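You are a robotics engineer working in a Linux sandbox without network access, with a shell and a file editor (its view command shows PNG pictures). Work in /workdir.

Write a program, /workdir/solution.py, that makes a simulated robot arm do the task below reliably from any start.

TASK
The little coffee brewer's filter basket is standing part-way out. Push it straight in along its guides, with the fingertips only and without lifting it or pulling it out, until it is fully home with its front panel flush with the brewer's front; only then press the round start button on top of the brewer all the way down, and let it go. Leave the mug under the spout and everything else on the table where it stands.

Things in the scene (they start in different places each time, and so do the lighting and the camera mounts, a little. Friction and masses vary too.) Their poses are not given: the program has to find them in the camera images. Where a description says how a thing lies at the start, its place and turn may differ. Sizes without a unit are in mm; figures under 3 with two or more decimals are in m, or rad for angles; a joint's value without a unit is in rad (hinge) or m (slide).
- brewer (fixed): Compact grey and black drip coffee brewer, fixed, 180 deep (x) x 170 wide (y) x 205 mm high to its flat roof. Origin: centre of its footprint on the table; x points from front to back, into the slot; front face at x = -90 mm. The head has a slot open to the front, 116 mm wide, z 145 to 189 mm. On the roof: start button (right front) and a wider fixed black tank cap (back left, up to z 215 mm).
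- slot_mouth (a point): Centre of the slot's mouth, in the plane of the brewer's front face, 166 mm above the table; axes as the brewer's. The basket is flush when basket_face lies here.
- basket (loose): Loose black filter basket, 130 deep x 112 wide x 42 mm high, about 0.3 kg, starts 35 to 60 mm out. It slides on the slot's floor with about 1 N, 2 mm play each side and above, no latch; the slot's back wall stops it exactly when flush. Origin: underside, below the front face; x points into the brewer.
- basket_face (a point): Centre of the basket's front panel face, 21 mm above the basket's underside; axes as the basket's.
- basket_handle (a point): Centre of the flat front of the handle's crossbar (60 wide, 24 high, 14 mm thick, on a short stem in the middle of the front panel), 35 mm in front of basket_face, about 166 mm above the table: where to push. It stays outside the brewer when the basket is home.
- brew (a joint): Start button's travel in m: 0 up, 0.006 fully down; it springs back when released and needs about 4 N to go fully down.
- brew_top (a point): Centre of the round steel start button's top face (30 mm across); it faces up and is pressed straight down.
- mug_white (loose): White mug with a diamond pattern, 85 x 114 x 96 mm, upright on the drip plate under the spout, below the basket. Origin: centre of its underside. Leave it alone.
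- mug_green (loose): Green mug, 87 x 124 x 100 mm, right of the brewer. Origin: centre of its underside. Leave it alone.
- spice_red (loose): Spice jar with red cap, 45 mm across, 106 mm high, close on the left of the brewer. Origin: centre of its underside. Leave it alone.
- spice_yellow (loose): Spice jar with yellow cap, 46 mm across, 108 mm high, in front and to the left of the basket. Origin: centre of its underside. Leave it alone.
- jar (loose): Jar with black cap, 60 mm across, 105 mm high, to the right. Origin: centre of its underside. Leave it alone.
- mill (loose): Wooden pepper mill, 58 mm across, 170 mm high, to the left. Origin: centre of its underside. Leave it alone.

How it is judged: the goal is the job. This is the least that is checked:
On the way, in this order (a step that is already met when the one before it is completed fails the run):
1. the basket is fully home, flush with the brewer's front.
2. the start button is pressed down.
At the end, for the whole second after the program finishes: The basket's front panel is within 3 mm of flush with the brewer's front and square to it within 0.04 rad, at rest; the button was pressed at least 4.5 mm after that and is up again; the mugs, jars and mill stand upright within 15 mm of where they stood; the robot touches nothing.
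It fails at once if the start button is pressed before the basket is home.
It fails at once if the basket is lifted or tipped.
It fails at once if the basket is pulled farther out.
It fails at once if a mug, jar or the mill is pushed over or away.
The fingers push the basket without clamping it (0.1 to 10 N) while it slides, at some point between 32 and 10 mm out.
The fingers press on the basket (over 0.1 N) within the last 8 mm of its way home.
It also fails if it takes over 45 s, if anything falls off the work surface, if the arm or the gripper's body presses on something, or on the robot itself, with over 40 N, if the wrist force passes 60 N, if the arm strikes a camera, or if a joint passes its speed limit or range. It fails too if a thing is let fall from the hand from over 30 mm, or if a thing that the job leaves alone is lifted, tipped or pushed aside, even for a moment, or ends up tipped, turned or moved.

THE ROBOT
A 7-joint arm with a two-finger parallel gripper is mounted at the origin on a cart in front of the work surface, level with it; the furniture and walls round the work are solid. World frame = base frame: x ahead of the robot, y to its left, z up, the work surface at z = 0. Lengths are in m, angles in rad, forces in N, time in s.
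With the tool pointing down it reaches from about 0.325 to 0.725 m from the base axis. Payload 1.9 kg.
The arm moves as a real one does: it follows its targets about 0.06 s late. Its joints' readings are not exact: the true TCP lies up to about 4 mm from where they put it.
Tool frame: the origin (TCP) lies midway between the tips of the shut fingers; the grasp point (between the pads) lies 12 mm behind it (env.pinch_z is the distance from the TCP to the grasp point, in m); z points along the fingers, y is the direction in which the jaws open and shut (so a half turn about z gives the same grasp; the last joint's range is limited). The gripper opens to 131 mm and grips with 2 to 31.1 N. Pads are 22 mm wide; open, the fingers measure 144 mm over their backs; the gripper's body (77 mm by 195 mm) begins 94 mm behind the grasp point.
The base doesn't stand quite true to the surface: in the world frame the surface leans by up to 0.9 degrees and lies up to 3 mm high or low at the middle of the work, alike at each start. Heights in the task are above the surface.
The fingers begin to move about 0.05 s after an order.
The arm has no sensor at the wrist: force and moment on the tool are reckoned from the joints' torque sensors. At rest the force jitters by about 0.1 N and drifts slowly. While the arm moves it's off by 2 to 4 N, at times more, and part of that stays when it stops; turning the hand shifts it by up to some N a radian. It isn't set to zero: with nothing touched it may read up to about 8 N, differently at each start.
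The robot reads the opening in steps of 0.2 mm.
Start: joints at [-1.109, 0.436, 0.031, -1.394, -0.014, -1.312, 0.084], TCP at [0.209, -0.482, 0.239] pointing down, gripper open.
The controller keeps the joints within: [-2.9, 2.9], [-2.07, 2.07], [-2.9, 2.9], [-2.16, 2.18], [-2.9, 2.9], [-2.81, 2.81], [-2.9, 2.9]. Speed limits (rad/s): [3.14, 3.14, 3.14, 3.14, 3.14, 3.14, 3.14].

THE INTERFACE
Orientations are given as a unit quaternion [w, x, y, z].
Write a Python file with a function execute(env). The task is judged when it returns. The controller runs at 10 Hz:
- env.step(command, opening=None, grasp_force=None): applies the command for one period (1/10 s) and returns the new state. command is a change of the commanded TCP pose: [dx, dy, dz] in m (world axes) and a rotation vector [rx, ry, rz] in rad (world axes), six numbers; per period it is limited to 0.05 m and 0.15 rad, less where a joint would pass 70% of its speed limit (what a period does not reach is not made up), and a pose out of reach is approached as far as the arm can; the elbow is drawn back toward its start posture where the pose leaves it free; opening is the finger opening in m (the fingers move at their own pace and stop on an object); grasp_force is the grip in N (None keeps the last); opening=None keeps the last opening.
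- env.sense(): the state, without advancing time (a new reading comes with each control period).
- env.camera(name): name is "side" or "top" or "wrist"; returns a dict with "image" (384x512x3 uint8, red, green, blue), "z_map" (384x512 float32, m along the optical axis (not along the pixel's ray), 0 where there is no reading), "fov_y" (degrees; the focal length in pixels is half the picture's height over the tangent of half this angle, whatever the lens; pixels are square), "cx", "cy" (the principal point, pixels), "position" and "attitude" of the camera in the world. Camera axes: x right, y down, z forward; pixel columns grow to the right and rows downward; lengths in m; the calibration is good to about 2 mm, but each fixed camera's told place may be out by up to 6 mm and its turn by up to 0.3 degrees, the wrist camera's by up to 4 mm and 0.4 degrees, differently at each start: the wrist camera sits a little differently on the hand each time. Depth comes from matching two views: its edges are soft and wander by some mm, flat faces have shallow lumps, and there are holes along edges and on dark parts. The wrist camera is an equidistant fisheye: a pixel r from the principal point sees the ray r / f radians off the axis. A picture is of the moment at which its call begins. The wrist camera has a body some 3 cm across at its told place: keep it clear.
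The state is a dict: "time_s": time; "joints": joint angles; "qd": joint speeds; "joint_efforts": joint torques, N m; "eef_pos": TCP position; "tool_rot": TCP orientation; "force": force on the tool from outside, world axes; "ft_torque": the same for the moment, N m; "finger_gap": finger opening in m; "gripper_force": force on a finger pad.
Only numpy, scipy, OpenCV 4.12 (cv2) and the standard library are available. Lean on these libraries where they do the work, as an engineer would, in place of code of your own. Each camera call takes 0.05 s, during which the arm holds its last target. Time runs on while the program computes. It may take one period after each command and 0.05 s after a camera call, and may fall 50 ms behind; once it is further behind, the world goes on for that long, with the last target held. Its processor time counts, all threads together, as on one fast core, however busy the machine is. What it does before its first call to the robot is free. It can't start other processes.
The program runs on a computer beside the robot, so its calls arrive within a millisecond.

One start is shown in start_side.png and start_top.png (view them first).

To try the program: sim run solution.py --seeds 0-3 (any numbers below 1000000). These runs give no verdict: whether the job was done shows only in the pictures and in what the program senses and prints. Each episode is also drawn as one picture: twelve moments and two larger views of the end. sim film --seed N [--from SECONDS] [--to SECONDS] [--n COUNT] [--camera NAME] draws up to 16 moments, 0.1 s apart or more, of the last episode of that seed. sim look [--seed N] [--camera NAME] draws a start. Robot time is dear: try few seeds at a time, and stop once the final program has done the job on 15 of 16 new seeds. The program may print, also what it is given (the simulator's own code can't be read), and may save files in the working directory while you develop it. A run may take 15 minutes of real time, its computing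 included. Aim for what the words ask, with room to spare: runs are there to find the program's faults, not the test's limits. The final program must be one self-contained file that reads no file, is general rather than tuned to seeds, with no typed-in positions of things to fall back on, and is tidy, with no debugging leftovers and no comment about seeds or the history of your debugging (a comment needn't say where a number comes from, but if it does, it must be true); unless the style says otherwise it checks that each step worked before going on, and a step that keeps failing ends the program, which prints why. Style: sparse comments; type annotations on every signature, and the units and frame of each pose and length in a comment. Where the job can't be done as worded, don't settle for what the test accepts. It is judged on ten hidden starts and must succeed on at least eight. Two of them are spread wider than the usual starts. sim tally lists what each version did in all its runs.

View /workdir/start_side.png

View /workdir/start_top.png

```bash
cd /workdir; ls -la; sim --help; python -V; nproc
```

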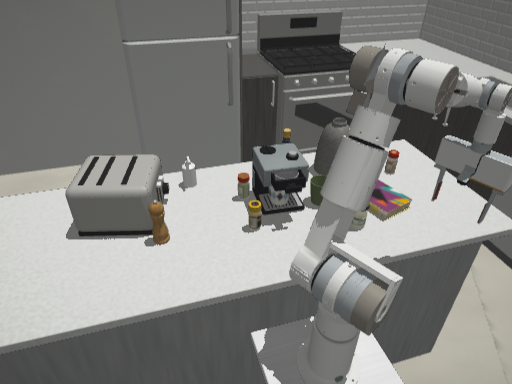

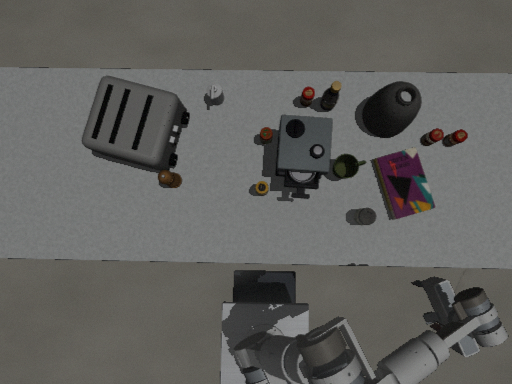

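```text
total 508
drwxr-xr-x  3 agent agent   4096 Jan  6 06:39 .
drwxr-xr-x 23 root  root    4096 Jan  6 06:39 ..
drwxr-xr-x  2 agent agent   4096 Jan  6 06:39 pics
-rw-r--r--  1 agent agent 215907 Jan  1  1970 start_side.png
-rw-r--r--  1 agent agent 287160 Jan  1  1970 start_top.png
usage: sim [-h] {run,look,film,tally} ...

positional arguments:
  {run,look,film,tally}

options:
  -h, --help            show this help message and exit
Python 3.13.15
4
```

```bash
cd /workdir; sim run --help; sim look --help; sim film --help; mkdir -p d; cat > cap.py <<'E'
import pickle, numpy as np, time
def execute(env):
    s=env.sense(); print(s, env.pinch_z, [a for a in dir(env) if not a.startswith('_')])
    d={n:env.camera(n) for n in ('side','top','wrist')}
    for n in d: print(n,{k:v for k,v in d[n].items() if k not in('image','z_map')})
    d['s']=s
    pickle.dump(d,open(f'd/cap_{time.time():.3f}.pkl','wb'))
E
sim run cap.py --seeds 0-3; ls d pics
```

```text
usage: sim run [-h] [--seeds SEEDS] [--film] program

positional arguments:
  program

options:
  -h, --help     show this help message and exit
  --seeds SEEDS
  --film
usage: sim look [-h] [--seed SEED] [--camera CAMERA]

options:
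  -h, --help       show this help message and exit
  --seed SEED
  --camera CAMERA
usage: sim film [-h] [--seed SEED] [--from START] [--to STOP] [--n N]
                [--camera CAMERA]

options:
  -h, --help       show this help message and exit
  --seed SEED
  --from START
  --to STOP
  --n N
  --camera CAMERA
seed 0: ran (1.45 s)
  peaks (forces smoothed over 0.04 s; joint_speed as a share of its limit): {'wrist_N': 0.05, 'joint_speed': 0.0}
  printed:
    {'time_s': 0.0, 'joints': array([-1.10917397,  0.43570776,  0.03282781, -1.3999013 , -0.01181626,
           -1.31259686,  0.08373128]), 'qd': array([-3.46672311e-03, -6.66562985e-04, -2.74654758e-03,  2.36467983e-04,
            1.95567964e-04,  3.20515722e-03, -1.91435421e-05]), 'joint_efforts': array([ -1.63025044, -26.84165513,  -2.88394387,  10.01209376,
            -1.36026159,   0.27426642,   0.10665538]), 'eef_pos': array([ 0.20917057, -0.47859541,  0.2362433 ]), 'tool_rot': array([-0.00259574,  0.83644556, -0.54803936, -0.00222315]), 'force': array([ 1.79233143,  1.68555345, -2.71107435]), 'ft_torque': array([ 0.26623049, -0.17748726,  0.06458417]), 'gripper_force': 0.0, 'finger_gap': 0.131312} 0.0115 ['IKError', 'camera', 'pinch_z', 'sense', 'step']
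    side {'fov_y': 53.083181372564894, 'cx': 257.46384960558686, 'cy': 194.0633398375823, 'position': array([-0.48643358,  0.33725226,  0.9183869 ]), 'attitude': array([ 0.27599893, -0.5114073 ,  0.72779137, -0.36415229])}
    top {'fov_y': 52.374339815770334, 'cx': 256.24248323514473, 'cy': 190.64801736181693, 'position': array([0.46930101, 0.02136128, 1.46006483]), 'attitude': array([-0.02919625,  0.70745152, -0.70586962,  0.02019912])}
    wrist {'fov_y': 65.70646984690485, 'cx': 255.48456888375216, 'cy': 188.7927514424356, 'position': array([ 0.2341676 , -0.54552536,  0.41303692]), 'attitude': array([-0.02391374, -0.20227448,  0.97181531,  0.11869357])}
seed 1: ran (1.5 s, 0.05 s of it while the program computed)
  peaks (forces smoothed over 0.04 s; joint_speed as a share of its limit): {'wrist_N': 0.05, 'joint_speed': 0.0}
  printed:
    {'time_s': 0.0, 'joints': array([-1.10915378,  0.43572627,  0.03279965, -1.3999214 , -0.01181055,
           -1.31254344,  0.08369137]), 'qd': array([-3.18006171e-03,  6.14543151e-05,  9.93507050e-04,  1.93234272e-03,
            4.41640035e-04,  1.71716079e-03,  5.42478377e-04]), 'joint_efforts': array([ 4.14929686e-01, -2.60820354e+01, -1.28560682e+00,  8.49949991e+00,
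           -4.03610629e-01, -2.94604343e-01, -1.04385435e-02]), 'eef_pos': array([ 0.20917241, -0.47860141,  0.23622777]), 'tool_rot': array([-0.00258985,  0.83645469, -0.54802548, -0.00221811]), 'force': array([-0.23504583, -2.86124953, -0.73293113]), 'ft_torque': array([-0.01027447,  0.00481467, -0.044237  ]), 'gripper_force': 0.0, 'finger_gap': 0.131312} 0.0115 ['IKError', 'camera', 'pinch_z', 'sense', 'step']
    side {'fov_y': 53.083181372564894, 'cx': 257.46384960558686, 'cy': 194.0633398375823, 'position': array([-0.46883841,  0.3419138 ,  0.9416483 ]), 'attitude': array([ 0.26355632, -0.51235667,  0.73437656, -0.35877539])}
    top {'fov_y': 52.374339815770334, 'cx': 256.24248323514473, 'cy': 190.64801736181693, 'position': array([0.46907472, 0.01073546, 1.45542978]), 'attitude': array([ 0.01883136, -0.69999579,  0.71377838, -0.01310352])}
    wrist {'fov_y': 65.70646984690485, 'cx': 255.48456888375216, 'cy': 188.7927514424356, 'position': array([ 0.23421699, -0.54550785,  0.41303656]), 'attitude': array([-0.02389709, -0.20231263,  0.97180767,  0.11869452])}
seed 2: ran (1.52 s, 0.07 s of it while the program computed)
  peaks (forces smoothed over 0.04 s; joint_speed as a share of its limit): {'wrist_N': 0.05, 'joint_speed': 0.0}
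  printed:
    {'time_s': 0.0, 'joints': array([-1.1091266 ,  0.43572696,  0.03281264, -1.39990319, -0.01183252,
           -1.31252724,  0.08370482]), 'qd': array([-2.84389477e-04,  8.43599735e-04,  5.17445271e-05, -1.19266955e-03,
            1.99644404e-04,  7.16913139e-04, -6.34885986e-05]), 'joint_efforts': array([-2.66256576e-01, -2.67243481e+01, -1.87031372e+00,  9.64552144e+00,
           -9.39614198e-01, -8.64527612e-04, -4.00318067e-03]), 'eef_pos': array([ 0.20919172, -0.47860943,  0.23623392]), 'tool_rot': array([-0.00257478,  0.83646322, -0.54801257, -0.00220702]), 'force': array([-0.14973683, -0.0590054 , -2.66039017]), 'ft_torque': array([ 0.06514713, -0.19563643, -0.00176255]), 'gripper_force': 0.0, 'finger_gap': 0.131312} 0.0115 ['IKError', 'camera', 'pinch_z', 'sense', 'step']
    side {'fov_y': 53.083181372564894, 'cx': 257.46384960558686, 'cy': 194.0633398375823, 'position': array([-0.46376208,  0.33693147,  0.93666127]), 'attitude': array([ 0.28088996, -0.51885645,  0.72375515, -0.35786491])}
    top {'fov_y': 52.374339815770334, 'cx': 256.24248323514473, 'cy': 190.64801736181693, 'position': array([0.4553626 , 0.00280147, 1.48419654]), 'attitude': array([ 0.03007055, -0.69598149,  0.71722145, -0.01728929])}
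    wrist {'fov_y': 65.70646984690485, 'cx': 255.48456888375216, 'cy': 188.7927514424356, 'position': array([ 0.2342154 , -0.54550502,  0.41303655]), 'attitude': array([-0.0239007 , -0.20230528,  0.97180922,  0.11869357])}
seed 3: ran (1.51 s, 0.06 s of it while the program computed)
  peaks (forces smoothed over 0.04 s; joint_speed as a share of its limit): {'wrist_N': 0.05, 'joint_speed': 0.0}
  printed:
    {'time_s': 0.0, 'joints': array([-1.10914618,  0.43572333,  0.03279247, -1.39990548, -0.01178337,
           -1.31255408,  0.08371119]), 'qd': array([-0.00130765,  0.00123049, -0.0015099 , -0.00073624, -0.00075009,
           -0.0009636 , -0.00031913]), 'joint_efforts': array([ -1.10089526, -24.35550243,  -2.26561248,   8.14190105,
            -0.81627297,   0.02896139,   0.09914439]), 'eef_pos': array([ 0.20918176, -0.47859927,  0.23623384]), 'tool_rot': array([-0.00259804,  0.83644758, -0.54803633, -0.00220907]), 'force': array([1.17695336, 0.8267096 , 1.7339031 ]), 'ft_torque': array([-0.01908292, -0.09259636,  0.0487442 ]), 'gripper_force': 0.0, 'finger_gap': 0.131312} 0.0115 ['IKError', 'camera', 'pinch_z', 'sense', 'step']
    side {'fov_y': 53.083181372564894, 'cx': 257.46384960558686, 'cy': 194.0633398375823, 'position': array([-0.48681131,  0.33452183,  0.93333597]), 'attitude': array([ 0.26857546, -0.54061219,  0.70897649, -0.36463409])}
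    top {'fov_y': 52.374339815770334, 'cx': 256.24248323514473, 'cy': 190.64801736181693, 'position': array([0.47061009, 0.00244766, 1.47909946]), 'attitude': array([ 0.02475235, -0.70223125,  0.71140543, -0.01268476])}
    wrist {'fov_y': 65.70646984690485, 'cx': 255.48456888375216, 'cy': 188.7927514424356, 'position': array([ 0.23421413, -0.5455088 ,  0.41303699]), 'attitude': array([-0.0238984 , -0.20231033,  0.97180817,  0.11869403])}
4 run
d:
cap_1799217663.394.pkl
cap_1799217663.885.pkl
cap_1799217663.968.pkl
cap_1799217663.992.pkl

pics:
```

```bash
cd /workdir; cat > v.py <<'E'
import pickle,glob,numpy as np,cv2
from scipy.spatial.transform import Rotation as R
def rot(q): return R.from_quat([q[1],q[2],q[3],q[0]]).as_matrix()
def cloud(c,fish=False):
    z=c['z_map'];h,w=z.shape;f=h/2/np.tan(np.radians(c['fov_y'])/2)
    u,v=np.meshgrid((np.arange(w)-c['cx'])/f,(np.arange(h)-c['cy'])/f)
    if fish:
        r=np.hypot(u,v)+1e-9;k=np.tan(r)/r;u=u*k;v=v*k
    return np.dstack([u*z,v*z,z])@rot(c['attitude']).T+c['position']
if __name__=='__main__':
  rows=[]
  for f in sorted(glob.glob('d/cap*')):
    d=pickle.load(open(f,'rb'));c=d['top'];P=cloud(c)
    im=c['image'][70:250,210:390,::-1]
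    hz=cv2.applyColorMap(np.clip(P[70:250,210:390,2]/0.25*255,0,255).astype('uint8'),cv2.COLORMAP_TURBO);hz[c['z_map'][70:250,210:390]==0]=0
    rows.append(cv2.resize(np.vstack([im,hz]),None,fx=2.5,fy=2.5,interpolation=cv2.INTER_NEAREST))
  cv2.imwrite('a.png',np.hstack(rows))
  s=d['s'];Rt=rot(s['tool_rot']);print(Rt);w=d['wrist'];print(Rt.T@(w['position']-s['eef_pos']));print(Rt.T@rot(w['attitude']))
  cv2.imwrite('b.png',np.hstack([w['image'][...,::-1],d['side']['image'][...,::-1]]))
E
python v.py
```

View /workdir/a.png

View /workdir/b.png

```text
[[ 3.99302592e-01 -9.16818805e-01 -8.47899258e-04]
 [-9.16795848e-01 -3.99298853e-01  6.76755288e-03]
 [-6.54318494e-03 -1.92495089e-03 -9.99976740e-01]]
[ 0.07018101  0.00342641 -0.17727308]
[[-4.51859112e-04 -9.72234443e-01 -2.34008511e-01]
 [ 9.99999838e-01 -5.20108333e-04  2.29941193e-04]
 [-3.45266524e-04 -2.34008370e-01  9.72234521e-01]]
```

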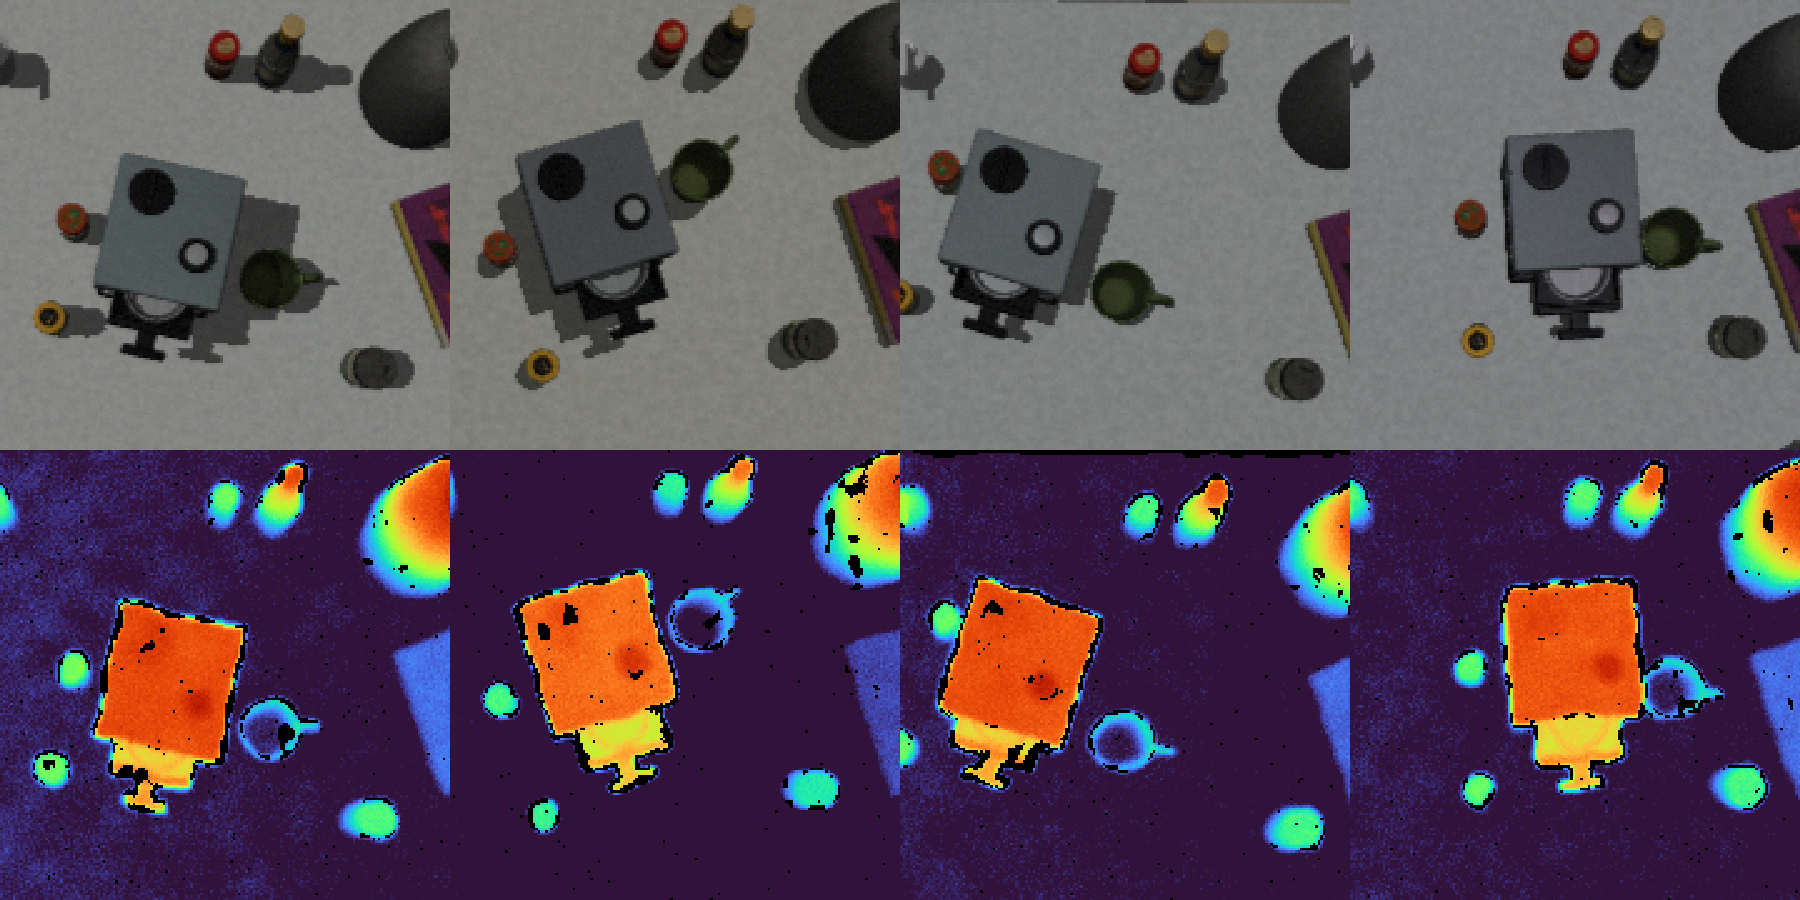

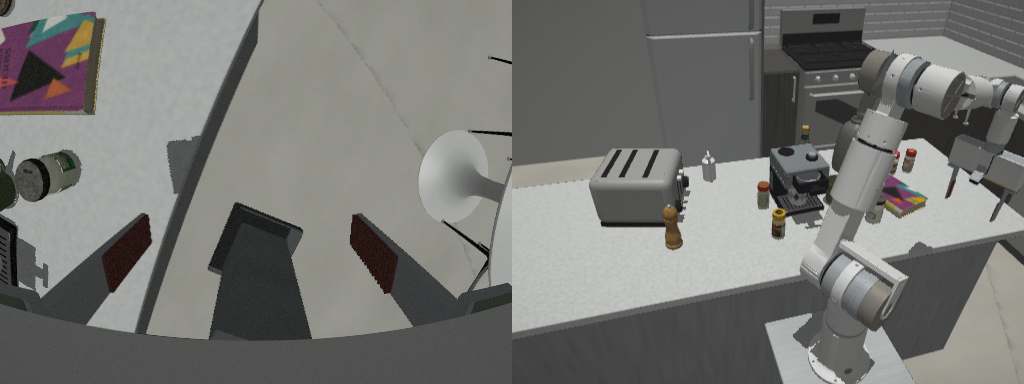

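```bash
cd /workdir; cat > cap2.py <<'E'
import pickle, numpy as np, time, cv2
from scipy.spatial.transform import Rotation as R
def rot(q): return R.from_quat([q[1],q[2],q[3],q[0]])
def cloud(c):
    z=c['z_map'];h,w=z.shape;f=h/2/np.tan(np.radians(c['fov_y'])/2)
    u,v=np.meshgrid((np.arange(w)-c['cx'])/f,(np.arange(h)-c['cy'])/f)
    return np.dstack([u*z,v*z,z])@rot(c['attitude']).as_matrix().T+c['position']
def find(c):
    P=cloud(c);m=((P[...,2]>.193)&(P[...,2]<.228)&(c['z_map']>0)&(P[...,0]>.3)).astype('uint8')
    m=cv2.morphologyEx(m,cv2.MORPH_CLOSE,np.ones((3,3)))
    n,l=cv2.connectedComponents(m);best=None
    for i in range(1,n):
        p=P[(l==i)&(c['z_map']>0)]
        if len(p)<800: continue
        r=cv2.minAreaRect(p[:,:2].astype('f4'));print(len(p),r,np.median(p[:,2]))
        e=abs(max(r[1])-.18)+abs(min(r[1])-.17)
        if best is None or e<best[0]: best=(e,r)
    r=best[1];return np.array(r[0]),np.radians((r[2]+45)%90-45)
def move(env,p,Rg,v=.25,op=0.):
    for k in range(3):
        s=env.sense();d=p-s['eef_pos'];w=(Rg*rot(s['tool_rot']).inv()).as_rotvec()
        n=int(max(1,np.ceil(1.5*max(np.linalg.norm(d)/v,np.linalg.norm(w)/.8)*10)))
        t=np.linspace(0,1,n+1);t=np.diff(t*t*(3-2*t))
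        for a in t: env.step(np.r_[d,w]*a,opening=op)
        for _ in range(3): s=env.step(np.zeros(6))
        print(' err',(p-s['eef_pos']).round(4),'t',s['time_s'],s['force'].round(2),s['joints'].round(2))
        if np.linalg.norm(p-s['eef_pos'])<.001: break
def execute(env):
    D={'top':env.camera('top')};c,yaw=find(D['top']);print(c,yaw)
    B=R.from_euler('z',yaw);down=B*R.from_euler('x',np.pi)
    W=lambda x,y,z: B.apply([x,y,z])+np.r_[c,0]
    s=env.sense();move(env,s['eef_pos']+[0,0,.08],rot(s['tool_rot']))
    V=[]
    for p in [(-.10,0,.30),(-.03,-.045,.26),(-.15,0,.235),(-.225,0,.235),(-.225,0,.17)]:
        move(env,W(*p),down);V.append((env.sense(),env.camera('wrist')))
    D.update(V=V,c=c,yaw=yaw)
    pickle.dump(D,open(f'd/w_{c[0]:.3f}_{c[1]:.3f}.pkl','wb'))
E
sim run cap2.py --seeds 0-1; ls d pics
```

```text
seed 0: ran (11.1 s, 0.5 s of it while the program computed)
  peaks (forces smoothed over 0.04 s; joint_speed as a share of its limit): {'wrist_N': 1.41, 'joint_speed': 0.27}
  printed:
    5291 ((0.7847243547439575, 0.4640843868255615), (0.26460039615631104, 0.24280945956707), 75.53446197509766) 0.20072349589466798
    2493 ((0.6769853234291077, 0.03517524152994156), (0.1623721867799759, 0.18057453632354736), 74.09574127197266) 0.20554725950824704
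    [0.67698532 0.03517524] -0.2775816798931225
     err [ 0.0001  0.0022 -0.0019] t 1.35 [ 2.55  1.81 -3.58] [-1.13  0.4   0.06 -1.22 -0.02 -1.53  0.09]
     err [-0.      0.0007 -0.0002] t 1.75 [ 2.75  1.87 -3.27] [-1.13  0.4   0.06 -1.22 -0.02 -1.53  0.09]
     err [-0.      0.0002 -0.0002] t 6.05 [-5.55 -0.72 -3.92] [-0.01  0.51  0.32 -1.09 -0.16 -1.56  0.56]
     err [-0.     -0.0003  0.0003] t 7.0 [-5.9   1.8  -4.21] [-0.07  0.67  0.29 -0.94 -0.18 -1.56  0.43]
     err [ 0.      0.0006 -0.0001] t 8.15 [-3.2   1.59 -3.04] [ 0.11  0.44  0.16 -1.39 -0.07 -1.32  0.55]
     err [-0.0001 -0.      0.0003] t 9.0 [-4.82  0.76 -3.05] [ 0.22  0.3   0.09 -1.6  -0.03 -1.24  0.59]
     err [ 0.0003 -0.0003  0.0001] t 9.75 [-5.16 -0.58 -3.96] [ 0.25  0.37  0.05 -1.7  -0.02 -1.07  0.59]
seed 1: ran (10.51 s, 0.51 s of it while the program computed)
  peaks (forces smoothed over 0.04 s; joint_speed as a share of its limit): {'wrist_N': 1.37, 'joint_speed': 0.33}
  printed:
    4294 ((0.7776817083358765, 0.47394412755966187), (0.2505655586719513, 0.24048882722854614), 75.28632354736328) 0.19381738024424344
    2411 ((0.6549200415611267, -0.022203028202056885), (0.17285019159317017, 0.16230162978172302), 15.393375396728516) 0.19583081233788557
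    [ 0.65492004 -0.02220303] 0.268665083668401
     err [ 0.0001  0.0022 -0.0019] t 1.3083 [-0.27 -1.32 -0.26] [-1.13  0.4   0.06 -1.22 -0.02 -1.53  0.09]
     err [-0.      0.0007 -0.0002] t 1.7083 [-0.27 -2.01  0.33] [-1.13  0.4   0.06 -1.22 -0.02 -1.53  0.09]
     err [ 0.      0.0003 -0.0002] t 5.4083 [1.07 3.68 0.38] [-0.22  0.45  0.33 -1.2  -0.14 -1.52 -0.18]
     err [-0.     -0.0003  0.0004] t 6.3583 [-0.36  4.82 -1.51] [-0.2   0.68  0.32 -0.91 -0.2  -1.57 -0.22]
     err [-0.0002  0.0001 -0.0005] t 7.5083 [1.02 3.56 0.16] [-0.15  0.39  0.14 -1.47 -0.06 -1.29 -0.27]
     err [-0.     -0.0001  0.0003] t 8.3583 [2.5  3.76 0.74] [-0.14  0.26  0.05 -1.66 -0.01 -1.22 -0.35]
     err [ 0.0003 -0.      0.0002] t 9.1083 [ 0.67  4.76 -0.08] [-0.11  0.33  0.02 -1.77 -0.01 -1.05 -0.36]
seed 0 drawn, picture: /workdir/pics/film_6_0.png
seed 1 drawn, picture: /workdir/pics/film_6_1.png
2 run
d:
cap_1799217663.394.pkl
cap_1799217663.885.pkl
cap_1799217663.968.pkl
cap_1799217663.992.pkl
w_0.655_-0.022.pkl
w_0.677_0.035.pkl

pics:
film_6_0.png
film_6_1.png
```

```bash
cd /workdir; cat > v2.py <<'E'
from v import *
for k,f in enumerate(sorted(glob.glob('d/w_*'))):
    d=pickle.load(open(f,'rb'));A=[];Bm=[]
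    for s,c in d['V']:
        P=cloud(c,True)
        hz=cv2.applyColorMap(np.clip((P[...,2]-.13)/0.11*255,0,255).astype('uint8'),cv2.COLORMAP_TURBO);hz[c['z_map']==0]=0
        A.append(c['image'][...,::-1]);Bm.append(hz)
    cv2.imwrite(f'w{k}.png',np.vstack([np.hstack(A[:3]),np.hstack(Bm[:3]),np.hstack(A[3:]+Bm[3:4])]))
E
python v2.py
```

View /workdir/w0.png

View /workdir/w1.png

View /workdir/pics/film_6_0.png

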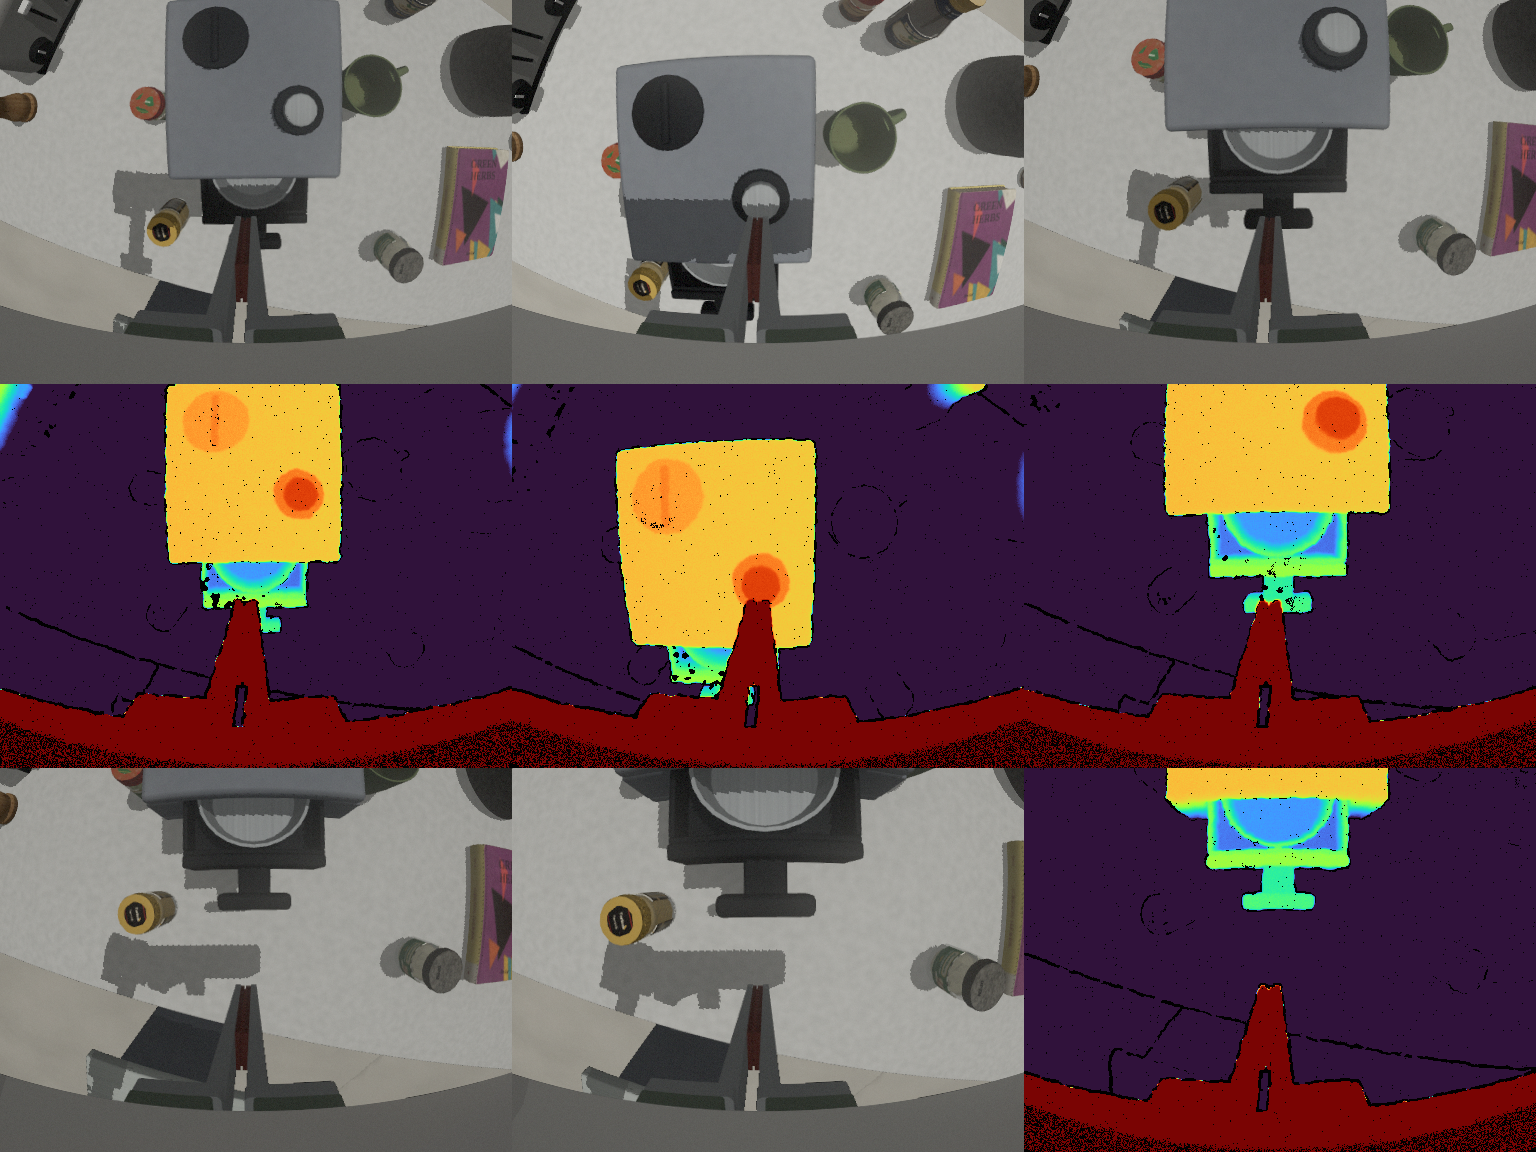

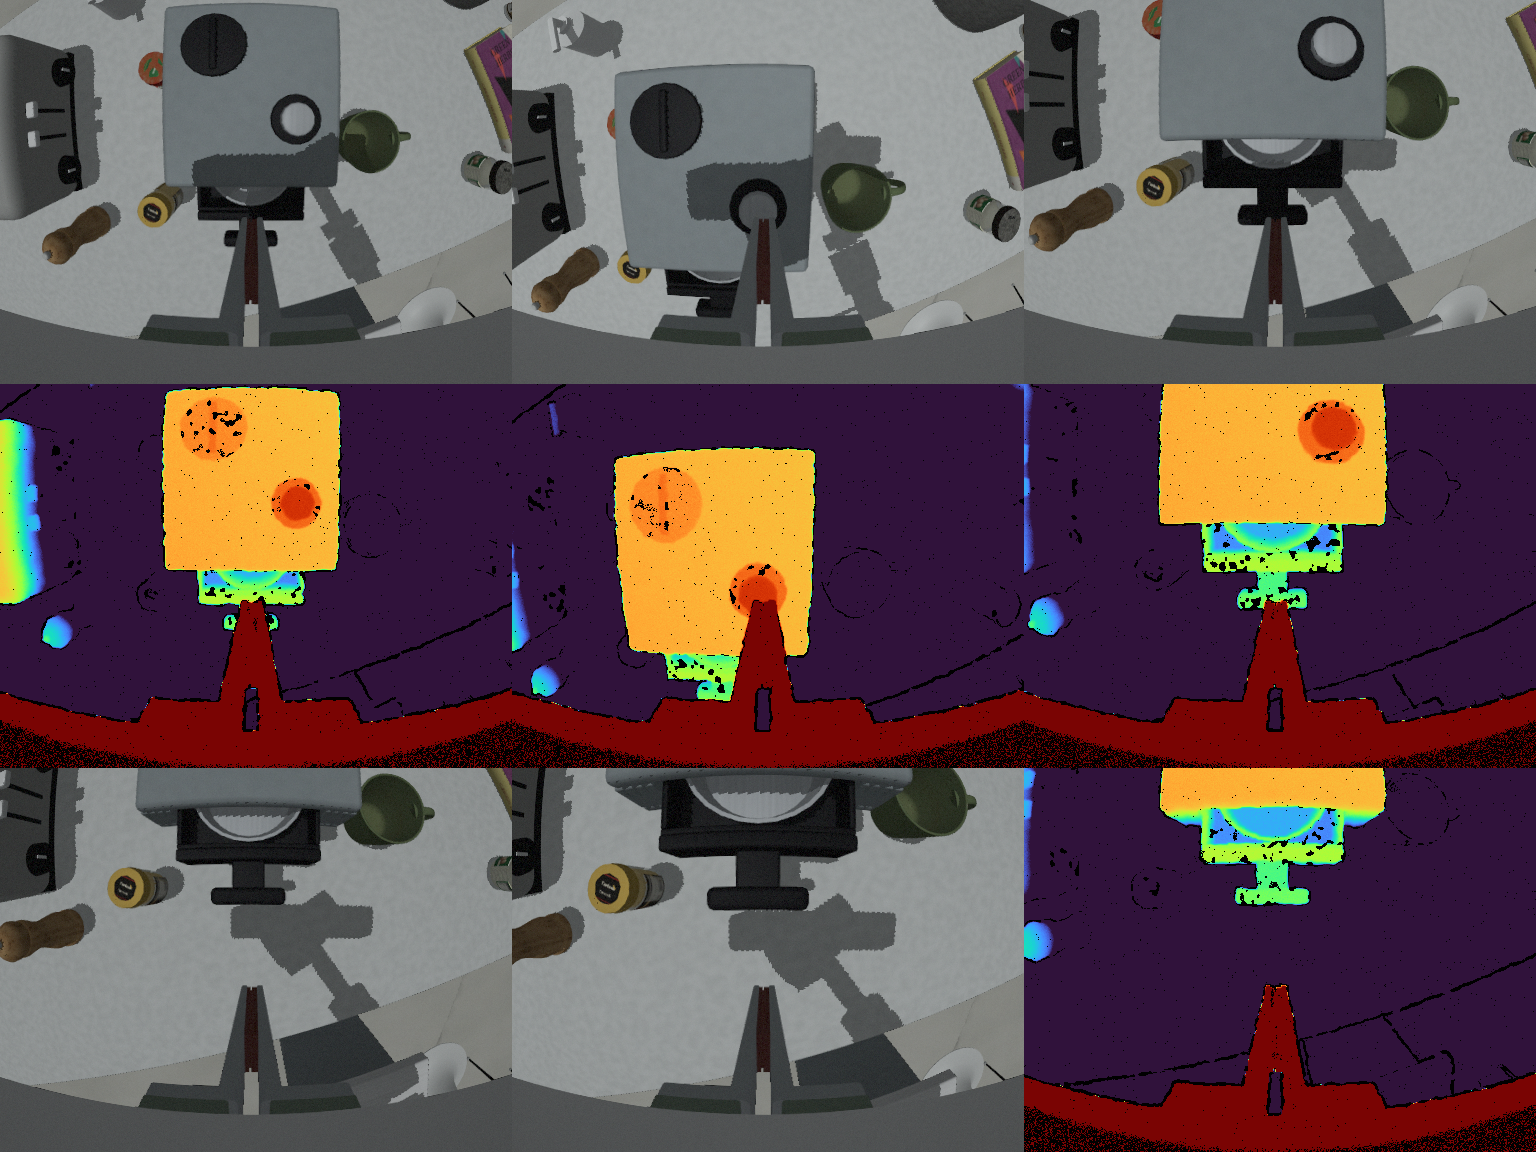

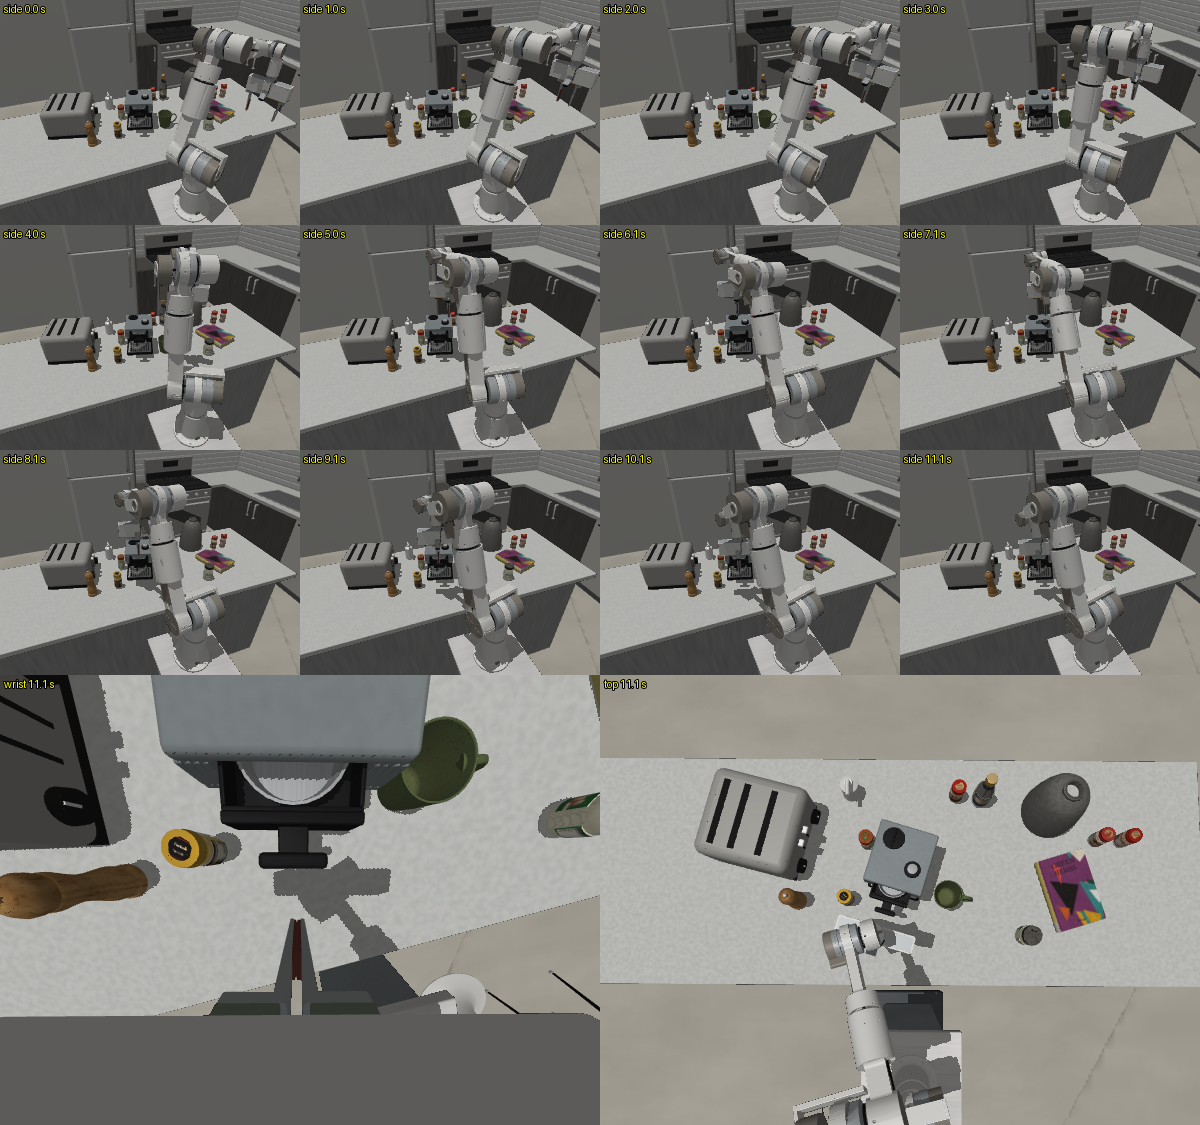

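```bash
cd /workdir; cat > v3.py <<'E'
from v import *
np.set_printoptions(precision=1,suppress=True,linewidth=150)
for k,f in enumerate(sorted(glob.glob('d/w_*'))):
    d=pickle.load(open(f,'rb'));B=R.from_euler('z',d['yaw']).as_matrix();print(f)
    for i,(s,c) in enumerate(d['V']):
        P=cloud(c,True)[c['z_map']>0];T=(P-s['eef_pos'])@rot(s['tool_rot'])*1e3;L=(P-np.r_[d['c'],0])@B*1e3
        print(' view',i,'gap',s['finger_gap'])
        if i in(0,3):
          F=T[(abs(T[:,0])<30)&(abs(T[:,1])<25)&(T[:,2]>-80)&(T[:,2]<15)]
          for z in list(range(-70,-10,10))+list(range(-10,8,2)):
            q=F[(F[:,2]>z)&(F[:,2]<z+(10 if z<-10 else 2))]
            if len(q)>3: print('   z',z,len(q),'x',np.percentile(q[:,0],[10,50,90]),'y',np.percentile(q[:,1],[2,50,98]))
        L=L[(T[:,2]>15)|(abs(T[:,1])>30)&(T[:,2]>-60)]
        r=L[(abs(L[:,0])<110)&(abs(L[:,1])<110)&(L[:,2]>197)&(L[:,2]<235)]
        if i>2: continue
        z0=np.median(r[:,2]);q=r[abs(r[:,2]-z0)<3];print('  roof',z0,cv2.minAreaRect(q[:,:2].astype('f4')),np.linalg.lstsq(np.c_[q[:,:2]/1e3,np.ones(len(q))],q[:,2])[0])
        b=r[r[:,2]>z0+14];print('  btn',len(b),b.mean(0) if len(b) else 0,np.median(b[:,2])-z0)
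        rr=np.hypot(*(r[:,:2]-b.mean(0)[:2]).T);print('  prof',np.array([np.median(r[(rr>a)&(rr<a+2),2])-z0 for a in range(0,30,2)]))
        print('  rear',z0-np.array([np.median(L[(abs(L[:,1])<10)&(abs(L[:,0]-x)<1)&(L[:,2]>130),2]) for x in range(-190,-80,3)]))
E
python v3.py 2>/dev/null
```

```text
d/w_0.655_-0.022.pkl
 view 0 gap 0.000464
   z -70 754 x [-5.4  6.8 10.4] y [-10.4  -3.4   5.7]
   z -60 392 x [ 6.2  9.9 10.7] y [-13.4  -2.8   5.5]
   z -50 264 x [ 8.6  9.9 10.7] y [-10.8  -3.    5.1]
   z -40 214 x [ 8.1  9.8 10.6] y [-10.1  -2.4   4.7]
   z -30 171 x [ 7.8  9.7 10.6] y [-11.   -2.3   4.8]
   z -20 151 x [ 8.   9.6 10.6] y [-11.8  -3.2   4.3]
   z -10 25 x [ 8.9 10.1 10.3] y [-9.2 -4.1  3.2]
   z -8 20 x [ 8.3  9.7 10.6] y [-11.2  -2.6   2.9]
   z -6 14 x [ 7.3  9.9 10.3] y [-9.8 -3.9  4.7]
   z -4 8 x [ 7.7  9.4 10.1] y [-9.2 -4.   3.1]
   z -2 6 x [1.8 7.4 9.3] y [-11.7  -5.3   3.4]
   z 0 8 x [-8.8  6.4  8.7] y [-13.9  -5.4   5.1]
   z 2 4 x [7.2 8.1 8.3] y [-9.1  1.2  2.5]
  roof 202.23479804701043 ((2.9585189819335938, -0.8879547119140625), (177.25283813476562, 166.66259765625), 0.2007673978805542) [  1.3  15.4 202. ]
  btn 929 [-21.8 -41.8 222.5] 20.714829348561977
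  prof [21.2 21.  20.9 21.  21.1 21.1 20.1 14.4 11.4 11.1 10.4  3.8 -0.3 -0.8 -0.8]
  rear [  nan   nan -81.8   nan   nan   nan   nan   nan   nan  23.2  21.5  16.6  27.5  31.7  28.6  30.9  27.7  22.   18.5  18.8  19.9  22.   25.   25.
  35.   45.3  50.   50.3  50.3  50.4  50.5  48.5  40.9  27.4  13.8   3.3   1. ]
 view 1 gap 0.000464
  roof 201.98467669882004 ((-2.6562423706054688, -1.6009445190429688), (187.7866973876953, 168.04031372070312), 0.3719823360443115) [  1.   16.3 201.8]
  btn 1189 [-20.9 -42.7 222.5] 20.811338094234685
  prof [21.  21.1 21.1 21.  21.1 21.1 20.1 12.7 11.2 11.1 10.4  1.8 -0.7 -0.8 -0.9]
  rear [ nan  nan  nan  nan  nan  nan  nan  nan  nan  nan 31.9 31.9 31.9 31.3  nan 26.8 11.8 20.7  nan 18.4 20.6 21.7 24.6 26.3 36.4 46.7 47.8 43.1 38.3
 33.2 29.4 24.5  nan 11.3  8.   3.4  0.7]
 view 2 gap 0.000464
  roof 202.00550727971452 ((-34.63359832763672, -1.2001800537109375), (102.6378402709961, 166.56629943847656), 0.10781270265579224) [  3.   14.6 201.9]
  btn 1461 [-22.2 -41.8 222.3] 20.753431511117043
  prof [21.  21.  21.  21.  21.2 21.  19.9 12.6 11.5 11.3 10.5  2.8 -0.5 -0.6 -0.7]
  rear [ nan  nan  nan  nan  nan  nan  nan 27.6 27.5 27.3 29.8 31.2 31.1 31.  31.2 31.2 30.8 22.1 18.8 18.3 18.4 22.3 26.1 25.  33.5 45.9 50.1 50.1 50.
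 50.2 50.  50.3 50.3 50.1 45.2  3.2  0.9]
 view 3 gap 0.000464
   z -70 751 x [-4.9  7.1 10.5] y [-10.5  -3.2   5.3]
   z -60 393 x [ 6.7 10.  10.8] y [-13.3  -3.    5.5]
   z -50 252 x [ 8.9 10.  10.7] y [-10.   -2.6   5.2]
   z -40 227 x [ 8.   9.7 10.8] y [-11.1  -2.7   5. ]
   z -30 169 x [ 8.2  9.7 10.6] y [-10.3  -2.8   6.3]
   z -20 143 x [ 6.5  9.6 10.3] y [-12.6  -2.6   5.2]
   z -10 22 x [ 7.9  9.6 10.2] y [-8.7 -1.6  5. ]
   z -8 10 x [ 8.2  9.7 10.2] y [-8.8  0.4  3.7]
   z -6 19 x [ 5.1  9.2 10. ] y [-9.7 -1.1  4.8]
   z -4 5 x [7.6 9.4 9.7] y [-7.4 -3.   3.1]
   z -2 7 x [6.9 8.3 8.7] y [-7.9 -3.8  2.8]
   z 2 4 x [-4.4  3.2  5.7] y [-13.8 -10.7  -9.1]
   z 4 6 x [-13.4   4.4   7.5] y [-10.9   2.2   7.6]
   z 6 5 x [4.5 5.3 5.4] y [-9.7 -2.8 -0.9]
 view 4 gap 0.000464
d/w_0.677_0.035.pkl
 view 0 gap 0.000464
   z -70 838 x [-6.3  6.4 10.2] y [-6.5  1.5  9.9]
   z -60 393 x [ 7.9  9.8 10.5] y [-6.7  1.8 10.2]
   z -50 277 x [ 5.3  9.7 10.4] y [-6.4  1.  11.9]
   z -40 208 x [ 7.3  9.6 10.3] y [-7.8  1.2 11.3]
   z -30 177 x [ 7.9  9.6 10.3] y [-6.7  1.   8.5]
   z -20 137 x [ 8.2  9.7 10.7] y [-5.6  0.9  7.3]
   z -10 21 x [ 8.1  9.7 10.7] y [-4.8  1.9  7.3]
   z -8 17 x [ 8.4  9.9 10.6] y [-4.5  3.2  8.3]
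   z -6 9 x [ 2.2  9.2 10.4] y [-9.6 -1.1  6.1]
   z -4 5 x [6.7 8.6 9.8] y [0.7 2.5 6.7]
   z -2 5 x [6.8 7.6 8.5] y [-5.6 -0.6  7.3]
   z 0 5 x [1.6 5.8 8.2] y [-4.3 -0.1  8.3]
   z 2 7 x [-0.8  7.1  8.1] y [-8.5 -2.6  5.5]
  roof 205.2457701498772 ((-5.0179901123046875, 0.49861907958984375), (166.04800415039062, 175.15643310546875), 89.31060028076172) [ -5.7  18.2 204.9]
  btn 931 [-29.8 -38.9 225.4] 20.709006857492625
  prof [21.1 20.8 21.1 20.9 21.1 21.  20.1 13.8 11.4 11.2 10.   2.3 -0.2 -0.8 -1. ]
  rear [  nan   nan   nan   nan -76.6 -79.6   nan   nan   nan   nan   nan   nan   nan   nan   nan   nan   nan   nan   nan   nan   nan  17.2  18.7  21.6
  24.6  25.1  35.8  48.   47.1  38.9  25.6 -78.    8.5   1.2  -0.1  -0.1   0.1]
 view 1 gap 0.000464
  roof 204.9565463221689 ((-6.270172119140625, -0.20815277099609375), (166.5250701904297, 180.56971740722656), 89.572265625) [ -6.5  18.8 204.7]
  btn 963 [-25.9 -39.7 225.3] 20.678575978355298
  prof [21.1 21.2 21.  21.1 21.1 20.2 16.7 11.5 11.1 10.5  5.1 -0.3 -0.8 -0.9 -0.9]
  rear [ nan  nan  nan  nan  nan  nan  nan  nan  nan  nan 25.8 26.5 28.9 29.9 29.9 30.  29.4 26.8 21.8 19.2 17.4 17.4 19.3 21.4 23.7 26.2 32.2 30.1 25.3
  nan 15.9 11.2  6.1  2.4 -0.  -0.3 -0.5]
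 view 2 gap 0.000464
  roof 204.9651156935353 ((-38.875064849853516, 1.44427490234375), (164.91476440429688, 108.22635650634766), 89.59207153320312) [ -4.8  17.1 204.5]
  btn 1294 [-30.7 -40.5 225.1] 20.535811887969146
  prof [20.7 20.8 20.9 20.9 20.8 20.6 19.  12.2 11.1 10.9 10.1  5.1 -0.6 -0.8 -1. ]
  rear [ nan  nan  nan  nan  nan  nan  nan  nan  nan  nan 19.4 26.7 29.7 30.5 30.3 30.4 30.5 30.6 28.6 20.6 17.5 17.7 18.9 21.7 26.2 26.5 36.9 47.  49.4
 49.4 49.7 40.1 11.3  0.9 -0.2 -0.1 -0. ]
 view 3 gap 0.000464
   z -70 799 x [-6.   7.  10.2] y [-6.7  1.4  9. ]
   z -60 380 x [ 8.2  9.9 10.6] y [-7.2  1.4  9.7]
   z -50 265 x [ 6.7  9.8 10.4] y [-8.8  0.7  9.5]
   z -40 219 x [ 7.9  9.5 10.5] y [-6.   1.6  9.6]
   z -30 157 x [ 7.8  9.6 10.3] y [-8.5  1.   8.7]
   z -20 131 x [ 8.2  9.5 10.3] y [-7.3  1.4  7.3]
   z -10 20 x [ 8.6 10.1 10.6] y [-5.   1.6  7.5]
   z -8 14 x [ 8.3  9.7 10.5] y [-4.6  2.8  7.2]
   z -6 7 x [-2.7  9.8 10.2] y [-10.8  -1.1   6.1]
   z -4 8 x [1.4 8.  9. ] y [-9.7  0.3  3.7]
   z -2 7 x [1.3 8.5 8.8] y [-8.4  2.5  7.4]
   z 0 4 x [-5.5  5.7  7.7] y [-9.8 -5.5 -0.4]
 view 4 gap 0.000464
```

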